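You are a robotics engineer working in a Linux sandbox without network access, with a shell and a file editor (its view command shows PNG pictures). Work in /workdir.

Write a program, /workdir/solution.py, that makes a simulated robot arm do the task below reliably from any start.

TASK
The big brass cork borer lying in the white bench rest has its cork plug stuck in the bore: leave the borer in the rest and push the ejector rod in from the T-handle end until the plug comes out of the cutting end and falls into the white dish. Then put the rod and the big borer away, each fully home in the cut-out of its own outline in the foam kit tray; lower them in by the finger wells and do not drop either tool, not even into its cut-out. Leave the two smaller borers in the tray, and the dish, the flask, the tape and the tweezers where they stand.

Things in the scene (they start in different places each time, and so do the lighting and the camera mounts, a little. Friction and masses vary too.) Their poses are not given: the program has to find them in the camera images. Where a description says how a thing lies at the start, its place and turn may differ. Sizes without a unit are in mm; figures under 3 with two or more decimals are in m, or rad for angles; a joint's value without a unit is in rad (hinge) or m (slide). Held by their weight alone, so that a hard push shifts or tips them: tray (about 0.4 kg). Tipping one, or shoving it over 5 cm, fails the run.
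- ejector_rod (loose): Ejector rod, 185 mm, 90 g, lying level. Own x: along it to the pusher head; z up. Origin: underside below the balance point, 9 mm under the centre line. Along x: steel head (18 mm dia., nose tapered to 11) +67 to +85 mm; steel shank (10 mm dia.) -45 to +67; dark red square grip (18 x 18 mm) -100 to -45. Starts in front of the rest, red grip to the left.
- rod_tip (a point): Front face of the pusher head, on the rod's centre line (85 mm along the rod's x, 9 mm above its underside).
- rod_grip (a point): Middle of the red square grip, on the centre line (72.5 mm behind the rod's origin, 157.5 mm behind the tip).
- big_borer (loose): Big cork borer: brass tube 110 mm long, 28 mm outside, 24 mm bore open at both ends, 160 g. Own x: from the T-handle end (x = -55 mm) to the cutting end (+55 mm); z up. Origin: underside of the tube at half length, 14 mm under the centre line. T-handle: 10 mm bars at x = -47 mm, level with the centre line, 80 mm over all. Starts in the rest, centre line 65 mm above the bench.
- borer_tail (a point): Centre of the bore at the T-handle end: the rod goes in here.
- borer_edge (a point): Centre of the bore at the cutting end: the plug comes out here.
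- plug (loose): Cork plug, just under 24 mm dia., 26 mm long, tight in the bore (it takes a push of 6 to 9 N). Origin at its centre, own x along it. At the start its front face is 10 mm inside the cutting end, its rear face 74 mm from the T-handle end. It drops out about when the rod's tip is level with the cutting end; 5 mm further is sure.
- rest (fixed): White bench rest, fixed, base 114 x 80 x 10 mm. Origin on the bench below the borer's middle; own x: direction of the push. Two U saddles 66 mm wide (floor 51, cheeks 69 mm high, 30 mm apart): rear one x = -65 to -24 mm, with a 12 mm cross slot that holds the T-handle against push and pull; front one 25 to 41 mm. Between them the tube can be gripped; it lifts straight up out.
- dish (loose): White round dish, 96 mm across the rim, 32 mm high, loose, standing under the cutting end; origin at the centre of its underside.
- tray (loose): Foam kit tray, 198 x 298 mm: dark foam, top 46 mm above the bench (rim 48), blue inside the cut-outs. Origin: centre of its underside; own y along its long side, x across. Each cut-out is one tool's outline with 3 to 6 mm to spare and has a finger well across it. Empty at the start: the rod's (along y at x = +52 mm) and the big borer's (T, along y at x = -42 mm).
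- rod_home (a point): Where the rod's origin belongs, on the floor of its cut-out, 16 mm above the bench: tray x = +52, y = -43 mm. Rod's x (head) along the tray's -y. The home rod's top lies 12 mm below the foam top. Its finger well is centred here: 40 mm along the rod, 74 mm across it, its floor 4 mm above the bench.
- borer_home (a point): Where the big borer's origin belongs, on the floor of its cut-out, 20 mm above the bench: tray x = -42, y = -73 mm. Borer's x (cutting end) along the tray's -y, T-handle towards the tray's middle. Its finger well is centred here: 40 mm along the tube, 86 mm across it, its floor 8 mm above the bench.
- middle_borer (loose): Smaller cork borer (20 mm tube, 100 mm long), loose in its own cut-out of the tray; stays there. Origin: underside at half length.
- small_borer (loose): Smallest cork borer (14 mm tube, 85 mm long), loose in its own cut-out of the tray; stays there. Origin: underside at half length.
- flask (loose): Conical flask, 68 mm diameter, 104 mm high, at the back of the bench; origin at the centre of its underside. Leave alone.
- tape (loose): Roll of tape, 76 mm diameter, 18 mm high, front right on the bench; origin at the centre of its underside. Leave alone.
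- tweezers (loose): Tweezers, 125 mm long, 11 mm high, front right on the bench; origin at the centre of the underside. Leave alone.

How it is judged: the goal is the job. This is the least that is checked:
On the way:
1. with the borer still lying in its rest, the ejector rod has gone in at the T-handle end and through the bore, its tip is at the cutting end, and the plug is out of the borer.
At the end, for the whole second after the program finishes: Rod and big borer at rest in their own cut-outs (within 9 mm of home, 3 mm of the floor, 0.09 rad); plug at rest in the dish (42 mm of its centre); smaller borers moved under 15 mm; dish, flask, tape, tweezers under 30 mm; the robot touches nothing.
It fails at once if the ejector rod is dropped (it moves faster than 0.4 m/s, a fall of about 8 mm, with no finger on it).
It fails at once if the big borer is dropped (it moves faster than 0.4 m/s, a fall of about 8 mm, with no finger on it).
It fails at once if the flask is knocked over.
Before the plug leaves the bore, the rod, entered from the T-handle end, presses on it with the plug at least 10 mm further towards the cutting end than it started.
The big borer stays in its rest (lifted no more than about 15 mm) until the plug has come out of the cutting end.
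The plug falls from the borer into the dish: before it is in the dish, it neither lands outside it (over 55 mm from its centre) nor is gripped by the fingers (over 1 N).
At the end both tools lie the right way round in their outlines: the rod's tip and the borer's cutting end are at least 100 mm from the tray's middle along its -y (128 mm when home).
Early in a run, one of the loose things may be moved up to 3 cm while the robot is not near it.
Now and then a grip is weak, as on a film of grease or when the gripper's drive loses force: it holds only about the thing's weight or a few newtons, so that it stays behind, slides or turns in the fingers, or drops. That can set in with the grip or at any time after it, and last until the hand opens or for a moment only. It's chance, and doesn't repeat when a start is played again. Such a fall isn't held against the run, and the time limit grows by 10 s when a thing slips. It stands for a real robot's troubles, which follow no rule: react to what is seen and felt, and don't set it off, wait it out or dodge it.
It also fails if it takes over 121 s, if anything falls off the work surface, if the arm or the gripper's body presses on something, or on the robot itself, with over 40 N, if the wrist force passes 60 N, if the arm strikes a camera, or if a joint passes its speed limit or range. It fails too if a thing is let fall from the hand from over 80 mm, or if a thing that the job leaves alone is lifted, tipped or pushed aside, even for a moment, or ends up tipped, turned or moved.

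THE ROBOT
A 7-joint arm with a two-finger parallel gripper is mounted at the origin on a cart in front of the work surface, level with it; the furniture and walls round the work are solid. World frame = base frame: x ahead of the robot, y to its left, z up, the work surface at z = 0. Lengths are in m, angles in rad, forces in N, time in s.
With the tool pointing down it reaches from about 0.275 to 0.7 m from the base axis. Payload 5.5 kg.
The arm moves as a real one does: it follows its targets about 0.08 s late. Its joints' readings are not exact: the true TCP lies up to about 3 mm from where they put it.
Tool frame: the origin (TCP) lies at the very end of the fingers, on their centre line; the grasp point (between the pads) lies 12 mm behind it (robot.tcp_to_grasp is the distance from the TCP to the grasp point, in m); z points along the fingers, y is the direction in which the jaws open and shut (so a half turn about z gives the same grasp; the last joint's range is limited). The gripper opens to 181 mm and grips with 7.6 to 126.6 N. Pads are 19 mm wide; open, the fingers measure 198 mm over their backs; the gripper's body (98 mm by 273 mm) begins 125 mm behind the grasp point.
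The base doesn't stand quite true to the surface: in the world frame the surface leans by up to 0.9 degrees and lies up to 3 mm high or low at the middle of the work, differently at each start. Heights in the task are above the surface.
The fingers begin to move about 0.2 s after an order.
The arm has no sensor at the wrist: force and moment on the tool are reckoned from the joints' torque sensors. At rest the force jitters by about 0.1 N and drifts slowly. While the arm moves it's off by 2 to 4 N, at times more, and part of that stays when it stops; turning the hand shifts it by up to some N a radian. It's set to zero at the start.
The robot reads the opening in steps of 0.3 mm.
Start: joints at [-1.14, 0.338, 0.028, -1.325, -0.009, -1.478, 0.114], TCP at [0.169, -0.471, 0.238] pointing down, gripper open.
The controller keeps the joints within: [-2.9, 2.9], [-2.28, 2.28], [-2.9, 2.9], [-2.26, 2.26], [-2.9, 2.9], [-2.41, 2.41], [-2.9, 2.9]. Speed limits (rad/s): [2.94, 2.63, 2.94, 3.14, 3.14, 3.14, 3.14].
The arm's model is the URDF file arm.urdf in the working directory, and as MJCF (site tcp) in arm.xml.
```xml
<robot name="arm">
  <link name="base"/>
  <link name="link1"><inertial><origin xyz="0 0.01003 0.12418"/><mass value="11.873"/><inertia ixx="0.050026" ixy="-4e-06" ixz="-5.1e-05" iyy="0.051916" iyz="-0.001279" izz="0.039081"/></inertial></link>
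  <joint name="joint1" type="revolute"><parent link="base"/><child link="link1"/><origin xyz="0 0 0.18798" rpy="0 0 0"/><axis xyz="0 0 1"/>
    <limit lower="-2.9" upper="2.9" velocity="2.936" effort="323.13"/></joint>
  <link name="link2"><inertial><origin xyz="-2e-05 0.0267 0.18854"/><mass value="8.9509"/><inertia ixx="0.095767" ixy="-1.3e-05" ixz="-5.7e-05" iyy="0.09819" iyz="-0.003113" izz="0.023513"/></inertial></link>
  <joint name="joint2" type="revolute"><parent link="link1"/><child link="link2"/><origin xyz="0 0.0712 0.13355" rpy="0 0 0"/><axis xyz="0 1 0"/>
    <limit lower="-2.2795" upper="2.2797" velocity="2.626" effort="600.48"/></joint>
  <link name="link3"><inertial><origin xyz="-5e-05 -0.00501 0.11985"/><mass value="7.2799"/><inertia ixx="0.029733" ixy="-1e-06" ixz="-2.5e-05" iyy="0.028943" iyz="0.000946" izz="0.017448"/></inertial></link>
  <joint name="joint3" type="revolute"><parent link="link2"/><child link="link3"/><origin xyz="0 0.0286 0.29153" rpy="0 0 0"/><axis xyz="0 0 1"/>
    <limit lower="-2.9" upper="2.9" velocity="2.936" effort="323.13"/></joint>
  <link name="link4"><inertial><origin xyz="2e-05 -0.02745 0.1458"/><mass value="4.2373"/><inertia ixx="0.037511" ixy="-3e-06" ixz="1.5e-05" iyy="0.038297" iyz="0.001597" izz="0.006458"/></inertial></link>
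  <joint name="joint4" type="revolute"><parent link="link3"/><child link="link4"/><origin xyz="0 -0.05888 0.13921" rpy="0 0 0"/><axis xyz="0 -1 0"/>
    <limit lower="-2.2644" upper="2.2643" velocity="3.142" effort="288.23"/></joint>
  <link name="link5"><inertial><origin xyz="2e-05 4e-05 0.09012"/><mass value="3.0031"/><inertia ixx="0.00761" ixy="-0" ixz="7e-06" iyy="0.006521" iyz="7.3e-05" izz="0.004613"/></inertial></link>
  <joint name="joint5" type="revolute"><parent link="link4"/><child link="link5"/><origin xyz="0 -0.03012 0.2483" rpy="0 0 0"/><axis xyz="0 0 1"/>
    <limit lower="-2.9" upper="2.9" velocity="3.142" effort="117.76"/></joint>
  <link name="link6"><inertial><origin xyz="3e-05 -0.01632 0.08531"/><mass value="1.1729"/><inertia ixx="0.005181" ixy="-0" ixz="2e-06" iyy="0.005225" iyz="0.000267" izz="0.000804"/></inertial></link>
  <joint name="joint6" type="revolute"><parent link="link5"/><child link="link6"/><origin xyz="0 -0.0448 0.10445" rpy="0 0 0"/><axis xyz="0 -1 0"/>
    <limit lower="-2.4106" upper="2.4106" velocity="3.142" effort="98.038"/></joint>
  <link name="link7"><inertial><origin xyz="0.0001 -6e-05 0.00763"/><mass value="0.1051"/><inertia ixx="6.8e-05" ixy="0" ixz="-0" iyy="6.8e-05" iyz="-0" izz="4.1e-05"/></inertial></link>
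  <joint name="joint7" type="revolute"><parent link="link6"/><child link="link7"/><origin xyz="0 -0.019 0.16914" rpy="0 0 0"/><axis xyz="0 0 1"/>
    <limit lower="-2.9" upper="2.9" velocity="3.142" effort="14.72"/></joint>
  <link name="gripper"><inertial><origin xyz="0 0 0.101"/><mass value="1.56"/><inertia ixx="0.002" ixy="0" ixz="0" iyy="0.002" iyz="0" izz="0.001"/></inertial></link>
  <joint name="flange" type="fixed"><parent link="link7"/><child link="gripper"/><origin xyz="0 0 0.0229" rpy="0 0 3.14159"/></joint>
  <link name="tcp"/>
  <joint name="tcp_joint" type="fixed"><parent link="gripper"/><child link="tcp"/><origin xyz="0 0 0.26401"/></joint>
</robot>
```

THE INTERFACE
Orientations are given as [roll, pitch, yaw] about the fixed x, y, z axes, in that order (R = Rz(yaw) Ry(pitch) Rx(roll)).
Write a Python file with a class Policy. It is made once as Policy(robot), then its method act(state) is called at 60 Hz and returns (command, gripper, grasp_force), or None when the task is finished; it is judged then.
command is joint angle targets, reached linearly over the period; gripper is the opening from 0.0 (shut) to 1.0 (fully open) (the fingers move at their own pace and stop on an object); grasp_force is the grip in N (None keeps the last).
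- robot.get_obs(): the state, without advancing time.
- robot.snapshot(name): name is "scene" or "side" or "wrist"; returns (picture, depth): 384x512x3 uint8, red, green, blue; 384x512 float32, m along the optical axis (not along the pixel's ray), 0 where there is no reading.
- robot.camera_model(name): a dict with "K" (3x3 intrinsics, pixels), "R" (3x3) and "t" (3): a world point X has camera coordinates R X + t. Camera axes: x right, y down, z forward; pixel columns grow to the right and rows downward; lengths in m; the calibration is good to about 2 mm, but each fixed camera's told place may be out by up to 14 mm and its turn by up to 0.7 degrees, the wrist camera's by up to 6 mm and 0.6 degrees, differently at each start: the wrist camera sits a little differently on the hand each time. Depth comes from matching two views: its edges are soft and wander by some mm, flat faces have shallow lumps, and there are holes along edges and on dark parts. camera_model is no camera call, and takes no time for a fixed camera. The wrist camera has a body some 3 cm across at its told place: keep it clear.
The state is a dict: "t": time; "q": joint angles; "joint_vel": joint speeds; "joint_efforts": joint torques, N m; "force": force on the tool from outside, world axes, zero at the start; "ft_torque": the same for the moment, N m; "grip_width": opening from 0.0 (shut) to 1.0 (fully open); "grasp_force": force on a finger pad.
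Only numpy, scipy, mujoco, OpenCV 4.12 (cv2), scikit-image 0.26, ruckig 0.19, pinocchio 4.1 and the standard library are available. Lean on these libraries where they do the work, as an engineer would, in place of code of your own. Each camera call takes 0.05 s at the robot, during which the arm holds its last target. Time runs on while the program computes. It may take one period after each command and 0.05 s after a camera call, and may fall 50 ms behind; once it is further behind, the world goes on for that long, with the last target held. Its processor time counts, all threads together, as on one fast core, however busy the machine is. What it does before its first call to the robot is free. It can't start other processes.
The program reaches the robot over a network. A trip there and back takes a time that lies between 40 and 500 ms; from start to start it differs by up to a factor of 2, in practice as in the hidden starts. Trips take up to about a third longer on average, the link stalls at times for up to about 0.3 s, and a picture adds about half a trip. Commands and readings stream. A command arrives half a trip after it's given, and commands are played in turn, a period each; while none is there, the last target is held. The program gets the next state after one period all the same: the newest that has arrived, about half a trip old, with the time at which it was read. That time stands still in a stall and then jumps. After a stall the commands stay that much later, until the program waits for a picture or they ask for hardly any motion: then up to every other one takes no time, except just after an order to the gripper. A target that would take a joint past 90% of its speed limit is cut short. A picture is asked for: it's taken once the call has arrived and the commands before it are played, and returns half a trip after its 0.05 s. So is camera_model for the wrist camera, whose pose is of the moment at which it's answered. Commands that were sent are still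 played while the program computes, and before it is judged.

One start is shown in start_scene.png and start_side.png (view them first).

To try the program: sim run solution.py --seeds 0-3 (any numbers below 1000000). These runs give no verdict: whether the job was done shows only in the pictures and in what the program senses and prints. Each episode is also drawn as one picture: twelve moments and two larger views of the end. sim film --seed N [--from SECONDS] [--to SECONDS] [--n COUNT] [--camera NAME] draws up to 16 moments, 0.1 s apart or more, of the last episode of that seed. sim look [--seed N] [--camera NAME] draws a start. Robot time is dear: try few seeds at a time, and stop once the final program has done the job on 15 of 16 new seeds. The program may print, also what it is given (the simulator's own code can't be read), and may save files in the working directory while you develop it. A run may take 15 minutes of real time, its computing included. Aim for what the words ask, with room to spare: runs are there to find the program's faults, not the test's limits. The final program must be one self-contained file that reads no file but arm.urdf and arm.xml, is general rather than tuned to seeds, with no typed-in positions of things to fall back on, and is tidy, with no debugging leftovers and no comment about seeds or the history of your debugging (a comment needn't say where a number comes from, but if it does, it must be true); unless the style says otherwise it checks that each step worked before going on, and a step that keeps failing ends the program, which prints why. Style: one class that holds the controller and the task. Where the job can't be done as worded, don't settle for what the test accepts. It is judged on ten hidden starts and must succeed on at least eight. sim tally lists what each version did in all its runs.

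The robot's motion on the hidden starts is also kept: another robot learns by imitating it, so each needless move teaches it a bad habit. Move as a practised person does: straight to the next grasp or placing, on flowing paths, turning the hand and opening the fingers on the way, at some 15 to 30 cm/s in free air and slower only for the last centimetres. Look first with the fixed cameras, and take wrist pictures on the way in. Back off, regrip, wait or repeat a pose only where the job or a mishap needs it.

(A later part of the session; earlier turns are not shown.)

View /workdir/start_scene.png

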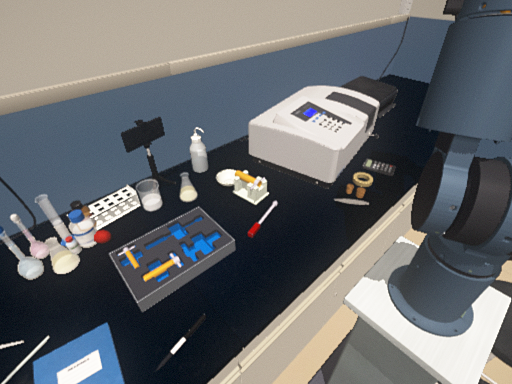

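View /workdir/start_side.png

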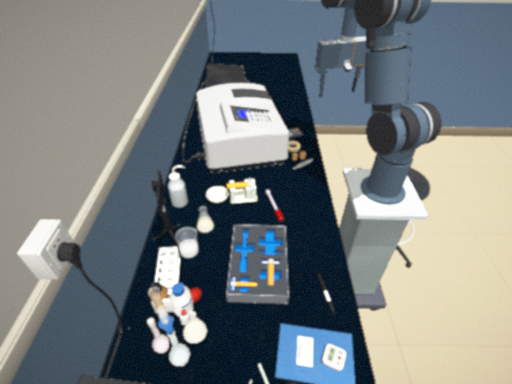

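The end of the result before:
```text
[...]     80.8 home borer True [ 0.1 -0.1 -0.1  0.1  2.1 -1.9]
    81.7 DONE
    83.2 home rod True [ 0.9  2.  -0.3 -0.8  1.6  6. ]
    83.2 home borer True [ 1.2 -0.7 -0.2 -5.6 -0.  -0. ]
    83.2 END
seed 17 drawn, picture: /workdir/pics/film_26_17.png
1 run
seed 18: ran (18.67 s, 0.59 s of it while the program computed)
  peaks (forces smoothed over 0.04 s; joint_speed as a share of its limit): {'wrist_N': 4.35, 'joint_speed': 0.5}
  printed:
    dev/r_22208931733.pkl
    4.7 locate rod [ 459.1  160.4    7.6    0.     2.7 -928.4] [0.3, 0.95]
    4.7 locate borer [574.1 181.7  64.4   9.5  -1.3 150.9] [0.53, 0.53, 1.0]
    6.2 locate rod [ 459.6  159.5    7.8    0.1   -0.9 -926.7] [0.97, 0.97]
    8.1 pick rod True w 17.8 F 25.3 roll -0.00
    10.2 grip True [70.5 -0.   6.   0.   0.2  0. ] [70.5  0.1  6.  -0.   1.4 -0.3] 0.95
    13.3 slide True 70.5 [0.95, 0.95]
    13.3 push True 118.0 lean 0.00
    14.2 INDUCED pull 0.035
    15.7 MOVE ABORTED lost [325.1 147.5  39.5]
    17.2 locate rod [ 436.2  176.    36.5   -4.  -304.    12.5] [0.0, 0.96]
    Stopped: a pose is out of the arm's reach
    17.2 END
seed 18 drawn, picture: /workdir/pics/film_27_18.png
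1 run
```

```bash
cd /workdir && cat -n solution.py | sed -n 1,480p
```

```bash
cd /workdir && cat -n solution.py | sed -n '481,$p'
```

```text
     1	"""Push the plug out of the big cork borer, then put the rod and the borer away in the kit tray.
     2	
     3	The fixed cameras give rough places and a map of what stands in the way. The wrist camera,
     4	calibrated on the hand itself, gives exact poses by fitting each thing's edges and faces.
     5	
     6	Poses are 4x4 matrices. The hand frame lies at the TCP with z up along the fingers, x towards
     7	the wrist camera and y across the jaws. The tools' frames lie on their centre lines.
     8	"""
     9	from types import SimpleNamespace
    10	
    11	import cv2
    12	import mujoco
    13	import numpy as np
    14	from scipy import ndimage
    15	from scipy.spatial.transform import Rotation
    16	
    17	RATE = 60
    18	STALE_STATES = 8  # the first states of a move still tell of what came before it
    19	PICTURE = (512, 384)
    20	PICTURE_AGE = 0.08  # s between a picture and the first state that follows it
    21	TOOL_TO_HAND = np.diag([1.0, -1.0, -1.0])
    22	
    23	# Joint servos: friction and inertia expressed as the target error that overcomes them (set low,
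    24	# as lagging is safer than overshooting), and an integrator that works at low speed only.
    25	JOINT_FRICTION = np.array([2.0, 2.8, 2.2, 3.8, 3.0, 2.8, 1.8]) * 1e-3
    26	JOINT_INERTIA = np.array([2.3, 3.2, 2.5, 1.6, 0.3, 0.3, 0.0]) * 1e-3
    27	INTEGRATOR_TIME, INTEGRATOR_SPEED = 0.21, 0.05
    28	
    29	# Speeds, m/s and rad/s.
    30	FREE, BRISK, NEAR, FINE, CREEP = 0.28, 0.16, 0.12, 0.05, 0.018
    31	TURN, JOINT_SPEED = 1.4, 1.7
    32	BLEND = 0.38                # s over which a change of speed or direction is spread
    33	WRIST_OVER_SHOULDER = 0.135  # with the TCP on the bench and the hand upright
    34	
    35	PUSH_FORCE, CARRY_FORCE = 25.0, 16.0
    36	JAW_PLAY = 0.018            # how much wider than a tool the jaws open
    37	FINGER_GAP = 0.003          # kept under the finger tips: the arm is too stiff to touch down
    38	SET_DOWN_GAP = 0.0012
    39	CLEARANCE = 0.012
    40	MAX_LEAN = 0.24
    41	GOOD_FIT = 0.58
    42	GRIP_SLACK = (0.006, 0.001, 0.004, 0.003, 0.05, 0.004)  # how far a tool may be off in the jaws, m and rad
    43	
    44	# The hand, in the hand frame.
    45	JAW_SPAN = 0.181
    46	FINGER_FRONT, BODY_FRONT, BODY_EDGE = 0.0095, 0.0322, 0.156
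    47	BODY_UNDERSIDE = np.array([[x, y, 0.137] for x in (-0.049, 0.0, 0.049)
    48	                           for y in np.linspace(-0.137, 0.137, 13)])
    49	FINGER_TIPS = np.array([[0.0, y, 0.0] for y in (-0.03, 0.0, 0.03)])
    50	
    51	# The things, along their own axes.
    52	ROD_TIP, ROD_GRIP, ROD_RED_FRONT, GRIP_WIDTH = 0.085, -0.0725, -0.048, 0.018
    53	PUSH_GRIP, PUSH_DEPTH = -0.071, 0.118
    54	BORE_END, BORE_HEIGHT, BRASS_MIDDLE, REST_REAR = 0.055, 0.065, 0.007, -0.065
    55	FOAM_TOP, TRAY_RIM = 0.046, 0.048
    56	TRAY_HALF = np.array([0.099, 0.149])
    57	# The two empty cut-outs and their wells as rectangles in the tray: from x, to x, from y, to y.
    58	CUT_OUTS = np.array([(39, 63.8, -132, -106), (43, 59.8, -106, -2), (39, 63.8, -2, 61), (15, 88, -62.6, -23.6),
    59	                     (-58.8, -24.4, -133.2, -12.8), (-84.8, 1.8, -34, -18.2), (-84.8, 1.8, -92.6, -53.2)]) * 1e-3
    60	DARK_BAND = 0.008  # the cut-outs' walls are blue only below this depth
    61	
    62	# Colour weights that rise into each material (BAND: the steel bands round the red grip).
    63	RED, BRASS, BLUE, GREY, BAND = (1, -1, 0), (1, 0, -1), (-1, 0, 1), (1, 0, 0), (0, 1, 0)
    64	
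    65	BENCH_FRONT = 0.265
    66	MAP_CELL, MAP_CORNER, MAP_SHAPE = 0.01, np.array([-0.2, -0.9]), (130, 180)
    67	TRIES = 5
    68	
    69	
    70	class Policy:
    71	    def __init__(self, robot):
    72	        cv2.setNumThreads(1)
    73	        self.robot = robot
    74	        self.model = mujoco.MjModel.from_xml_path("arm.xml")
    75	        self.data = mujoco.MjData(self.model)
    76	        self.rod, self.borer = self.make_rod(), self.make_borer()
    77	        self.tray = self.make_tray()
    78	
    79	        self.state = robot.get_obs()
    80	        self.q = self.state["q"].copy()
    81	        self.q_before, self.speed_before = self.q.copy(), np.zeros(7)
    82	        self.heading, self.integrator = np.zeros(7), np.zeros(7)
    83	        self.still_since = self.state["t"]
    84	        self.hand = self.forward(self.q)
    85	        self.opening, self.squeeze = JAW_SPAN, CARRY_FORCE
    86	        self.in_hand, self.held = None, None  # the tool last gripped, and its pose in the hand
    87	        self.lean = 0.0
    88	        self.mount = self.wrist_k = None
    89	        self.bench, self.rest = np.eye(4), None
    90	        self.things = self.heights = self.room = None
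    91	        self.steps = self.task()
    92	
    93	    def act(self, state):
    94	        self.state = state
    95	        try:
    96	            next(self.steps)
    97	        except StopIteration:
    98	            return None
    99	        except RuntimeError as trouble:
   100	            print("Stopped:", trouble)
   101	            return None
   102	        return self.q + self.feed_forward(), self.opening / JAW_SPAN, self.squeeze
   103	
   104	    # ---------------------------------------------------------------- the task
   105	
   106	    def task(self):
   107	        self.calibrate()
   108	        rod, borer = self.survey()
   109	        yield from self.first_look(rod, borer)
   110	        yield from self.eject_plug()
   111	        yield from self.put_away(self.rod)
   112	        yield from self.check_plug()
   113	        yield from self.put_away(self.borer)
   114	        yield from self.go(self.rise())
   115	
   116	    def survey(self):
   117	        """Rough poses of the tray, the rod and the borer, and what else stands on the bench."""
   118	        view = self.fixed_view("scene")
   119	        self.tray.pose = self.guess_tray(view, (0.5, 0.0), 0.55, np.arange(-0.8, 0.81, 0.08))
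   120	        rods, borers = [], []
   121	        for name in ("scene", "side"):
   122	            if not (rods and borers):
   123	                other = view if name == "scene" else self.fixed_view(name)
   124	                rods = rods or self.guess_rod(other)
   125	                borers = borers or [pose for pose in self.guess_borer(other)
   126	                                    if abs(pose[2, 3] - BORE_HEIGHT) < 0.016]
   127	        if not (rods and borers):
   128	            raise RuntimeError("the fixed cameras don't show the rod and the borer")
   129	        rod, borer = (self.on_bench(pose[:3, 3], height, self.angles(pose)[2])
   130	                      for pose, height in ((rods[0], self.rod.radius), (borers[0], BORE_HEIGHT)))
   131	
   132	        x, y, z = np.moveaxis(view.points, -1, 0)
   133	        bench = (view.depth > 0) & (x > BENCH_FRONT) & (z > -0.02) & (z < 0.3)
   134	        bright = view.rgb[..., 0] > np.median(view.rgb[..., 0][bench]) + 70
   135	        things = view.points[bench & (bright | (z > 0.02))]
   136	        along, across, _ = self.apply(np.linalg.inv(rod), things).T
   137	        on_rod = (abs(along + 0.007) < 0.12) & (abs(across) < 0.03) & (things[:, 2] < 0.03)
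   138	        on_robot = np.linalg.norm(things[:, :2] - self.hand[:2, 3], axis=1) < 0.2
   139	        self.things = things[~on_rod & ~(on_robot & (things[:, 2] > 0.1))]
   140	        self.draw_map()
   141	        return rod, borer
   142	
   143	    def first_look(self, rod, borer):
   144	        """Wrist pictures on the way in: of the borer, then of the rod from close above its grip."""
   145	        self.opening = GRIP_WIDTH + JAW_PLAY
   146	        self.rod.last, self.borer.last = rod, borer
   147	        over_grip = self.frame((PUSH_GRIP - 0.005, 0, 0.04))
   148	        ends = self.apply(borer, [(-BORE_END, 0, 0), (BORE_END, 0, 0)])
   149	        view = yield from self.look_at(ends, rod @ over_grip, margin=0.02)
   150	        self.locate(view, self.rod)
   151	        if not self.locate(view, self.borer):
   152	            yield from self.find(self.borer)
   153	        found = self.borer.pose
   154	        self.rest = self.on_bench(found[:3, 3], BORE_HEIGHT, self.angles(found)[2])
   155	        if abs(found[2, 3] - self.rest[2, 3]) > 0.005:
   156	            raise RuntimeError("the borer isn't lying in its rest")
   157	        self.rest[2, 3] = found[2, 3]
   158	        # The fixed camera's error shows in where it put the middle of the brass.
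   159	        brass = self.frame((BRASS_MIDDLE, 0, 0))
   160	        shift = (found @ brass - borer @ brass)[:2, 3]
   161	        self.things[:, :2] += shift
   162	        self.tray.pose[:2, 3] += shift
   163	        self.draw_map()
   164	
   165	        # Until the hand is near it, the rod may still be moved.
   166	        if self.rod.pose is None:
   167	            self.rod.last = self.frame((*shift, 0)) @ rod
   168	        if np.linalg.norm((self.hand - self.rod.last @ over_grip)[:3, 3]) > 0.03 or self.rod.pose is None:
   169	            yield from self.go(self.route(self.hand, self.rod.last @ over_grip))
   170	            self.locate((yield from self.look()), self.rod)
   171	
   172	    def eject_plug(self):
   173	        """Push the plug out, and leave the rod on the bench to be taken by its middle."""
   174	        plug_out = False
   175	        for _ in range(TRIES):
   176	            if not (yield from self.pick(self.rod, PUSH_GRIP, GRIP_WIDTH)):
   177	                continue
   178	            if (yield from self.line_up()) and not plug_out:
   179	                plug_out = yield from self.push()
   180	            if self.held is not None:
   181	                back = [(self.rod_at(-0.04), NEAR)] if self.in_rest(self.hand @ self.held) else []
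   182	                yield from self.set_down(self.rod, back)
   183	            if self.rod.pose is None:
   184	                yield from self.find(self.rod)
   185	            if plug_out and not self.in_rest(self.rod.pose):
   186	                return
   187	        raise RuntimeError("the rod couldn't be pushed through the borer and drawn out again")
   188	
   189	    def line_up(self):
   190	        """Bring the held rod onto the bore's axis, and check that it still sits right in the hand."""
   191	        self.lean = self.choose_lean(lambda lean: [self.rod_at(depth, lean) for depth in (-0.04, 0.04, 0.12)])
   192	        rod = self.hand @ self.held
   193	        tip = self.apply(self.held, (ROD_TIP, 0, 0))
   194	        if self.in_rest(rod):
   195	            ways = [(self.rod_at(self.tip_depth(rod)), FINE)]
   196	        else:
   197	            lifted = self.raised(self.hand, max(0.015, self.rest[2, 3] - rod[2, 3] - 0.015))
   198	            ways = [(self.raised(self.hand, 0.006), FINE), (lifted, FREE),
   199	                    *self.route(lifted, self.rod_at(-0.042), tip), (self.rod_at(-0.022), NEAR)]
   200	        if not (yield from self.move(ways, tip)):
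   201	            return False
   202	        return self.check_grip((yield from self.glance()), self.rod, max_tilt=0.06)
   203	
   204	    def push(self):
   205	        """Drive the rod through the bore; true if its tip is then seen to be past the cutting end."""
   206	        for _ in range(2):
   207	            depth = self.tip_depth(self.hand @ self.held)
   208	            ways = [(self.rod_at(goal), speed) for goal, speed in
   209	                    ((depth, FINE), (0.012, FINE), (0.062, 0.09), (PUSH_DEPTH, FINE)) if goal >= depth]
   210	            fingers = self.apply(np.linalg.inv(self.rest), ways[-1][0][:3, 3])[0] + FINGER_FRONT
   211	            if fingers > REST_REAR - 0.004 or not (yield from self.move(ways, limit=20.0)):
   212	                return False
   213	            if not self.check_slide((yield from self.glance())):
   214	                return False
   215	            if self.tip_depth(self.hand @ self.held) > 2 * BORE_END + 0.004:
   216	                return True
   217	        return False
   218	
   219	    def check_plug(self):
   220	        """On the way in to the borer: where it lies now, and that the plug is in the dish."""
   221	        self.opening = self.borer.width + JAW_PLAY
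   222	        dish = self.apply(self.rest, (BORE_END + 0.04, 0, 0.015 - BORE_HEIGHT))
   223	        targets = np.vstack([self.apply(self.rest, [(-BORE_END, 0, 0), (BORE_END, 0, 0)]), dish])
   224	        view = yield from self.look_at(targets, self.raised(self.rest, 0.035), margin=0.008)
   225	        self.locate(view, self.borer)
   226	        # The flask stands near the borer's way to the tray, and may have been moved.
   227	        points = self.surroundings(view)
   228	        self.things = np.vstack([self.things, points[points[:, 2] > TRAY_RIM + 0.015]])
   229	        self.draw_map()
   230	        for name in ("wrist", "side", "scene"):
   231	            view = view if name == "wrist" else self.fixed_view(name)
   232	            offset = view.points - dish
   233	            inside = (np.hypot(offset[..., 0], offset[..., 1]) < 0.05) & (offset[..., 2] < 0.025)
   234	            inside &= view.rgb[..., 0] > 50
   235	            warmth = 1 - view.rgb[..., 2] / np.maximum(view.rgb[..., 0], 1)
   236	            cork = inside & (warmth > np.median(warmth[inside]) + 0.15) if inside.any() else inside
   237	            if np.sum((view.depth[cork] / view.k[0, 0]) ** 2) > 1e-4:
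   238	                return
   239	        raise RuntimeError("the plug isn't in the dish")
   240	
   241	    def put_away(self, tool):
   242	        """Take a tool by its middle and lower it into its cut-out, the fingers in the well."""
   243	        for attempt in range(TRIES + 1):
   244	            if tool.pose is None:
   245	                yield from self.find(tool)
   246	            if self.is_home(tool):
   247	                return
   248	            if attempt < TRIES and (yield from self.pick(tool, tool.balance, tool.width)):
   249	                if not tool.askew:
   250	                    yield from self.lower_home(tool)
   251	                if self.held is not None:
   252	                    yield from self.set_down(tool, self.lift_off())
   253	        raise RuntimeError(f"the {tool.name} couldn't be put into its cut-out")
   254	
   255	    def lower_home(self, tool):
   256	        """Carry the tool over its cut-out, look, and lower it in; it stays held if it won't go."""
   257	        ways = self.lift_off()
   258	        ways += self.route(ways[-1][0], self.raised(self.tool_home(tool), 0.052))
   259	        if not (yield from self.move(ways)):
   260	            return
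   261	        view = yield from self.look()
   262	        self.locate_tray(view)
   263	        if self.check_grip(view, tool, max_tilt=0.2) and abs(self.held[0, 3]) < 0.0085:
   264	            home = self.tool_home(tool)
   265	            ways = [(self.raised(home, 0.044), NEAR), *self.land(self.raised(home, SET_DOWN_GAP), FINE)]
   266	            if (yield from self.move(ways, limit=9.0)):
   267	                self.locate_tray((yield from self.release(tool)))
   268	
   269	    def rod_at(self, depth, lean=None):
   270	        """The hand pose that has the held rod on the bore's axis, its tip `depth` inside."""
   271	        roll = self.lean if lean is None else lean
   272	        return self.rest @ self.frame((depth - BORE_END - ROD_TIP, 0, 0), (roll, 0, 0)) @ np.linalg.inv(self.held)
   273	
   274	    def tip_depth(self, rod):
   275	        return self.apply(np.linalg.inv(self.rest) @ rod, (ROD_TIP, 0, 0))[0] + BORE_END
   276	
   277	    def in_rest(self, rod):
   278	        """Whether the rod's head is in the bore or between the cheeks before it."""
   279	        x, y, z = self.apply(np.linalg.inv(self.rest) @ rod, (ROD_TIP, 0, 0))
   280	        return REST_REAR - 0.005 < x < BORE_END + 0.03 and np.hypot(y, z) < 0.014
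   281	
   282	    def tool_home(self, tool):
   283	        """The hand pose that has the held tool at home, leaning no more than the well allows."""
   284	        home = self.tray.pose @ tool.home
   285	        lean = self.angles(np.linalg.inv(self.held))[0]
   286	        return home @ self.frame(angles=(np.clip(lean, -MAX_LEAN, MAX_LEAN) - lean, 0, 0)) @ np.linalg.inv(self.held)
   287	
   288	    def is_home(self, tool):
   289	        error = np.linalg.inv(self.tray.pose @ tool.home) @ tool.pose
   290	        return (np.hypot(*error[:2, 3]) < 0.006 and error[2, 3] < 0.002
   291	                and np.all(abs(self.angles(error)) < (0.07, 0.03, 0.06)))
   292	
   293	    # ---------------------------------------------------------------- handling
   294	
   295	    def pick(self, tool, along, width):
   296	        """Grip a tool at `along` on its axis, where it is `width` wide; true if it is held."""
   297	        self.opening = width + JAW_PLAY
   298	        if tool.pose is None:
   299	            yield from self.find(tool)
   300	        grasp = self.choose_grasp(tool, along)
   301	        x, y, z = self.apply(np.linalg.inv(grasp), self.hand[:3, 3])
   302	        if abs(y) > 0.005 or abs(z) > 0.005 or abs(x) > 0.09:
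   303	            ways = self.route(self.hand, grasp @ self.frame((0, 0, 0.04))) + self.land(grasp)
   304	        elif abs(x) > 0.005:  # the jaws already straddle the tool: slide them along it
   305	            ways = [(self.raised(self.hand, 0.012), NEAR), *self.land(grasp, FREE)]
   306	        else:
   307	            ways = [(grasp, CREEP)]
   308	        pose, tool.pose = tool.pose, None
   309	        if not (yield from self.move(ways)):
   310	            return False
   311	
   312	        # On a round part the jaws stop just short of shut, so they can't close over a lost tool.
   313	        square = width == GRIP_WIDTH
   314	        self.opening, self.squeeze = (0.0, PUSH_FORCE) if square else (width - 0.004, CARRY_FORCE)
   315	        yield from self.wait(1.5, lambda: self.state["grasp_force"] > 0.6 * self.squeeze)
   316	        if self.state["grasp_force"] < 0.4 * self.squeeze or abs(self.jaws() - width) > 0.003:
   317	            yield from self.release(tool)
   318	            return False
   319	        # The jaws have centred the tool and squared it to themselves.
   320	        held = np.linalg.inv(self.forward(self.state["q"])) @ pose
   321	        roll, pitch, yaw = self.angles(held)
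   322	        self.held = self.frame(held[:3, 3] * (1, 0, 1), (0 if square else roll, pitch, np.pi * round(yaw / np.pi)))
   323	        self.in_hand = tool
   324	        return True
   325	
   326	    def choose_grasp(self, tool, along):
   327	        """The hand pose for a grip, shifted along the tool if the fingers have no room there."""
   328	        _, pitch, yaw = self.angles(tool.pose)
   329	        half_turn = self.half_turn(tool.pose)
   330	        axis = self.frame(tool.pose[:3, 3], (0, np.clip(pitch, -0.35, 0.35), yaw))
   331	        options = []
   332	        for shift in (0, -0.004, 0.004, -0.015, 0.015, -0.03, 0.03):
   333	            place = axis.copy()
   334	            place[:3, 3] = self.apply(tool.pose, (along + shift, 0, 0))
   335	            x, y, z = self.apply(np.linalg.inv(place), tool.seen).T
   336	            floor = self.bench_height(place[:3, 3]) - place[2, 3] + FINGER_FRONT * abs(np.sin(pitch))
   337	            under = z[(abs(abs(y) - self.opening / 2 - 0.004) < 0.006) & (abs(x) < FINGER_FRONT + 0.003) & (z < 0.06)]
   338	            if len(under) > 10:
   339	                floor = max(floor, np.percentile(under, 90) - 0.001)
   340	            options.append((min(tool.sink, -floor - FINGER_GAP), place))
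   341	        sink, place = max(options, key=lambda option: min(option[0], 0.003))
   342	        if sink < 0.001:
   343	            raise RuntimeError(f"there is no room for the fingers beside the {tool.name}")
   344	
   345	        def grasp(lean):
   346	            return place @ self.frame(angles=(lean, 0, 0)) @ self.frame((0, 0, -sink), (0, 0, half_turn))
   347	        free_below = self.bench_height(place[:3, 3]) < place[2, 3] - 0.055
   348	        return grasp(self.choose_lean(lambda lean: [grasp(lean)]) if free_below else 0.0)
   349	
   350	    def check_grip(self, view, tool, max_tilt):
   351	        """Measure how the tool sits in the hand; false if it has turned or slid too far."""
   352	        guess = view.hand @ self.held
   353	        pose, quality = self.fit(view, self.visible_part(tool, guess), guess, GRIP_SLACK)
   354	        held = np.linalg.inv(view.hand) @ pose
   355	        if quality < GOOD_FIT or abs(self.angles(held)[1]) > max_tilt or held[2, 3] < 0.001:
   356	            return False
   357	        self.held = held
   358	        return True
   359	
   360	    def check_slide(self, view):
   361	        """Measure how far the rod, deep in the bore, has slid in the hand; false if it isn't seen."""
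   362	        rod = view.hand @ self.held
   363	        red = self.apply(np.linalg.inv(rod), view.points[self.is_red(view)])
   364	        red = red[np.hypot(red[:, 1], red[:, 2]) < 0.016]
   365	        if len(red) < 30:
   366	            return False
   367	        guesses = [rod, rod @ self.frame((np.percentile(red[:, 0], 95) - ROD_RED_FRONT, 0, 0))]
   368	        pose, quality = max((self.fit(view, self.visible_part(self.rod, guess), guess, GRIP_SLACK) for guess in guesses),
   369	                            key=lambda result: result[1])
   370	        self.held = self.held @ self.frame(((np.linalg.inv(rod) @ pose)[0, 3], 0, 0))
   371	        return quality > 0.45
   372	
   373	    def set_down(self, tool, ways=()):
   374	        """Lay the held tool on the nearest free piece of bench, after any first `ways`."""
   375	        start = ways[-1][0] if ways else self.hand
   376	        down = self.free_spot(tool, start @ self.held) @ np.linalg.inv(self.held)
   377	        pivot = self.apply(self.held, (tool.axis[-1], 0, 0))
   378	        ways = [*ways, *self.route(start, self.raised(down, 0.03), pivot), *self.land(self.raised(down, SET_DOWN_GAP))]
   379	        yield from self.move(ways, pivot, limit=20.0)
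   380	        if self.held is not None:
   381	            if self.hand[2, 3] > down[2, 3] + 0.02:
   382	                raise RuntimeError(f"something is in the way of setting the {tool.name} down")
   383	            yield from self.release(tool)
   384	
   385	    def release(self, tool):
   386	        """Open the jaws and see how the tool lies."""
   387	        if self.held is not None:
   388	            tool.last, self.held = self.hand @ self.held, None
   389	        self.opening = max(self.jaws(), tool.width) + JAW_PLAY
   390	        view = yield from self.look()
   391	        self.locate(view, tool, search=False)
   392	        return view
   393	
   394	    def find(self, tool):
   395	        """Look for a tool from above: where it was last, then wherever the fixed cameras suggest."""
   396	        self.opening = max(self.opening, self.jaws(), tool.width + JAW_PLAY)
   397	        for name in ("wrist", "scene", "side"):
   398	            if name == "wrist":
   399	                places = [self.on_bench(tool.last[:3, 3], FOAM_TOP, self.angles(tool.last)[2])]
   400	            else:
   401	                places = sorted(tool.guess(self.fixed_view(name)),
   402	                                key=lambda pose: np.linalg.norm((pose - tool.last)[:3, 3]))
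   403	                places = places[:1] if tool is self.rod else places[:6:2]
   404	            for place in places:
   405	                for _ in range(2):  # a second look, centred on the tool, if the first showed it poorly
   406	                    ends = self.apply(place, np.outer((tool.axis[0], 0.05), (1, 0, 0)))
   407	                    view = yield from self.look_at(ends, self.raised(place, 0.06), margin=0.035)
   408	                    if not 0 < self.locate(view, tool) < 0.75:
   409	                        break
   410	                    place = tool.pose
   411	                if tool.pose is not None:
   412	                    return
   413	        raise RuntimeError(f"the {tool.name} can't be found")
   414	
   415	    def locate(self, view, tool, search=True):
   416	        """Set a lying tool's pose from a wrist view; returns the fit's quality, 0 if it isn't there."""
   417	        roll = 0.5 if search and tool is self.borer else 0.005
   418	        best, tool.pose = GOOD_FIT, None
   419	        for guess in [tool.last, *(tool.guess(view) if search else [])]:
   420	            pose, quality = self.fit(view, self.visible_part(tool, guess), guess, (0.01, 0.01, 0.01, roll, 0.2, 0.2))
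   421	            if quality > best:
   422	                best, tool.pose = quality, pose
   423	        if tool.pose is None:
   424	            return 0.0
   425	        tool.last, tool.seen = tool.pose, self.surroundings(view)
   426	        if tool is self.rod:
   427	            # After a fall onto the tray its square grip may lie on an edge, too wide for the cut-out.
   428	            gaps = self.match_faces(view, tool.pose, tool.faces[tool.faces[:, 0] < ROD_RED_FRONT])[2]
   429	            off_bench = tool.pose[2, 3] - self.bench_height(tool.pose[:3, 3]) > tool.radius + 0.005
   430	            tool.askew = off_bench and len(gaps) > 10 and np.median(abs(gaps)) > 0.0012
   431	        return best
   432	
   433	    def surroundings(self, view):
   434	        """The points of a wrist view, without the hand's own parts and their blurred edges."""
   435	        x, _, z = np.moveaxis(self.apply(np.linalg.inv(view.hand), view.points), -1, 0)
   436	        own = (view.depth > 0) & (z > -0.002) & (x < np.where(z > 0.06, 0.05, 2 * FINGER_FRONT))
   437	        own = cv2.dilate(own.astype(np.uint8), np.ones((15, 15), np.uint8)) > 0
   438	        return view.points[::2, ::2][(~own & (view.depth > 0))[::2, ::2]]
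   439	
   440	    def visible_part(self, tool, pose):
   441	        """The tool's model, less the part of the rod that is inside the borer."""
   442	        if tool is not self.rod or self.rest is None or not self.in_rest(pose):
   443	            return tool
   444	        mouth = ROD_TIP - self.tip_depth(pose) - 0.004
   445	        return SimpleNamespace(edges=tool.edges[tool.edges[:, 0] < mouth], faces=tool.faces[tool.faces[:, 0] < mouth])
   446	
   447	    def locate_tray(self, view):
   448	        slack = (0.01, 0.01, 0.01, 0.03, 0.03, 0.1)
   449	        pose, quality = self.fit(view, self.tray, self.tray.pose, slack)
   450	        if quality < 0.75:
   451	            yaws = self.angles(self.tray.pose)[2] + np.arange(-0.28, 0.29, 0.04)
   452	            again = self.fit(view, self.tray, self.guess_tray(view, self.tray.pose[:2, 3], 0.07, yaws), slack)
   453	            pose, quality = max((pose, quality), again, key=lambda result: result[1])
   454	        if quality < 0.4:
   455	            raise RuntimeError("the tray's cut-outs can't be made out")
   456	        self.tray.pose = pose
   457	        self.bench = pose @ self.frame(angles=(0, 0, -self.angles(pose)[2]))
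   458	        self.draw_map()
   459	
   460	    def glance(self):
   461	        """A wrist view of the held tool, for which the arm needn't have settled."""
   462	        yield from self.wait(0.08)
   463	        self.heading = np.zeros(7)
   464	        yield
   465	        return self.wrist_view()
   466	
   467	    def look(self):
   468	        """A wrist view once the arm has settled; it also measures the bench."""
   469	        yield from self.wait(0.3)
   470	        view = yield from self.glance()
   471	        self.bench = self.find_bench(view, self.room[self.cells(view.points)] > 0)
   472	        return view
   473	
   474	    def look_at(self, targets, next_pose, margin):
   475	        """Take a picture of the targets from the place that is least out of the way to `next_pose`."""
   476	        turn = self.frame(angles=(0, 0, self.angles(next_pose)[2] + self.half_turn(next_pose)))
   477	        grid = np.mgrid[-0.18:0.061:0.015, -0.12:0.121:0.02, 0.06:0.25:0.02].reshape(3, -1).T
   478	        places = self.apply(turn, grid) + targets.mean(axis=0) * (1, 1, 0)
   479	        places = places[places[:, 2] > next_pose[2, 3]]
   480	        shape = self.apply(turn, self.outline())
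```

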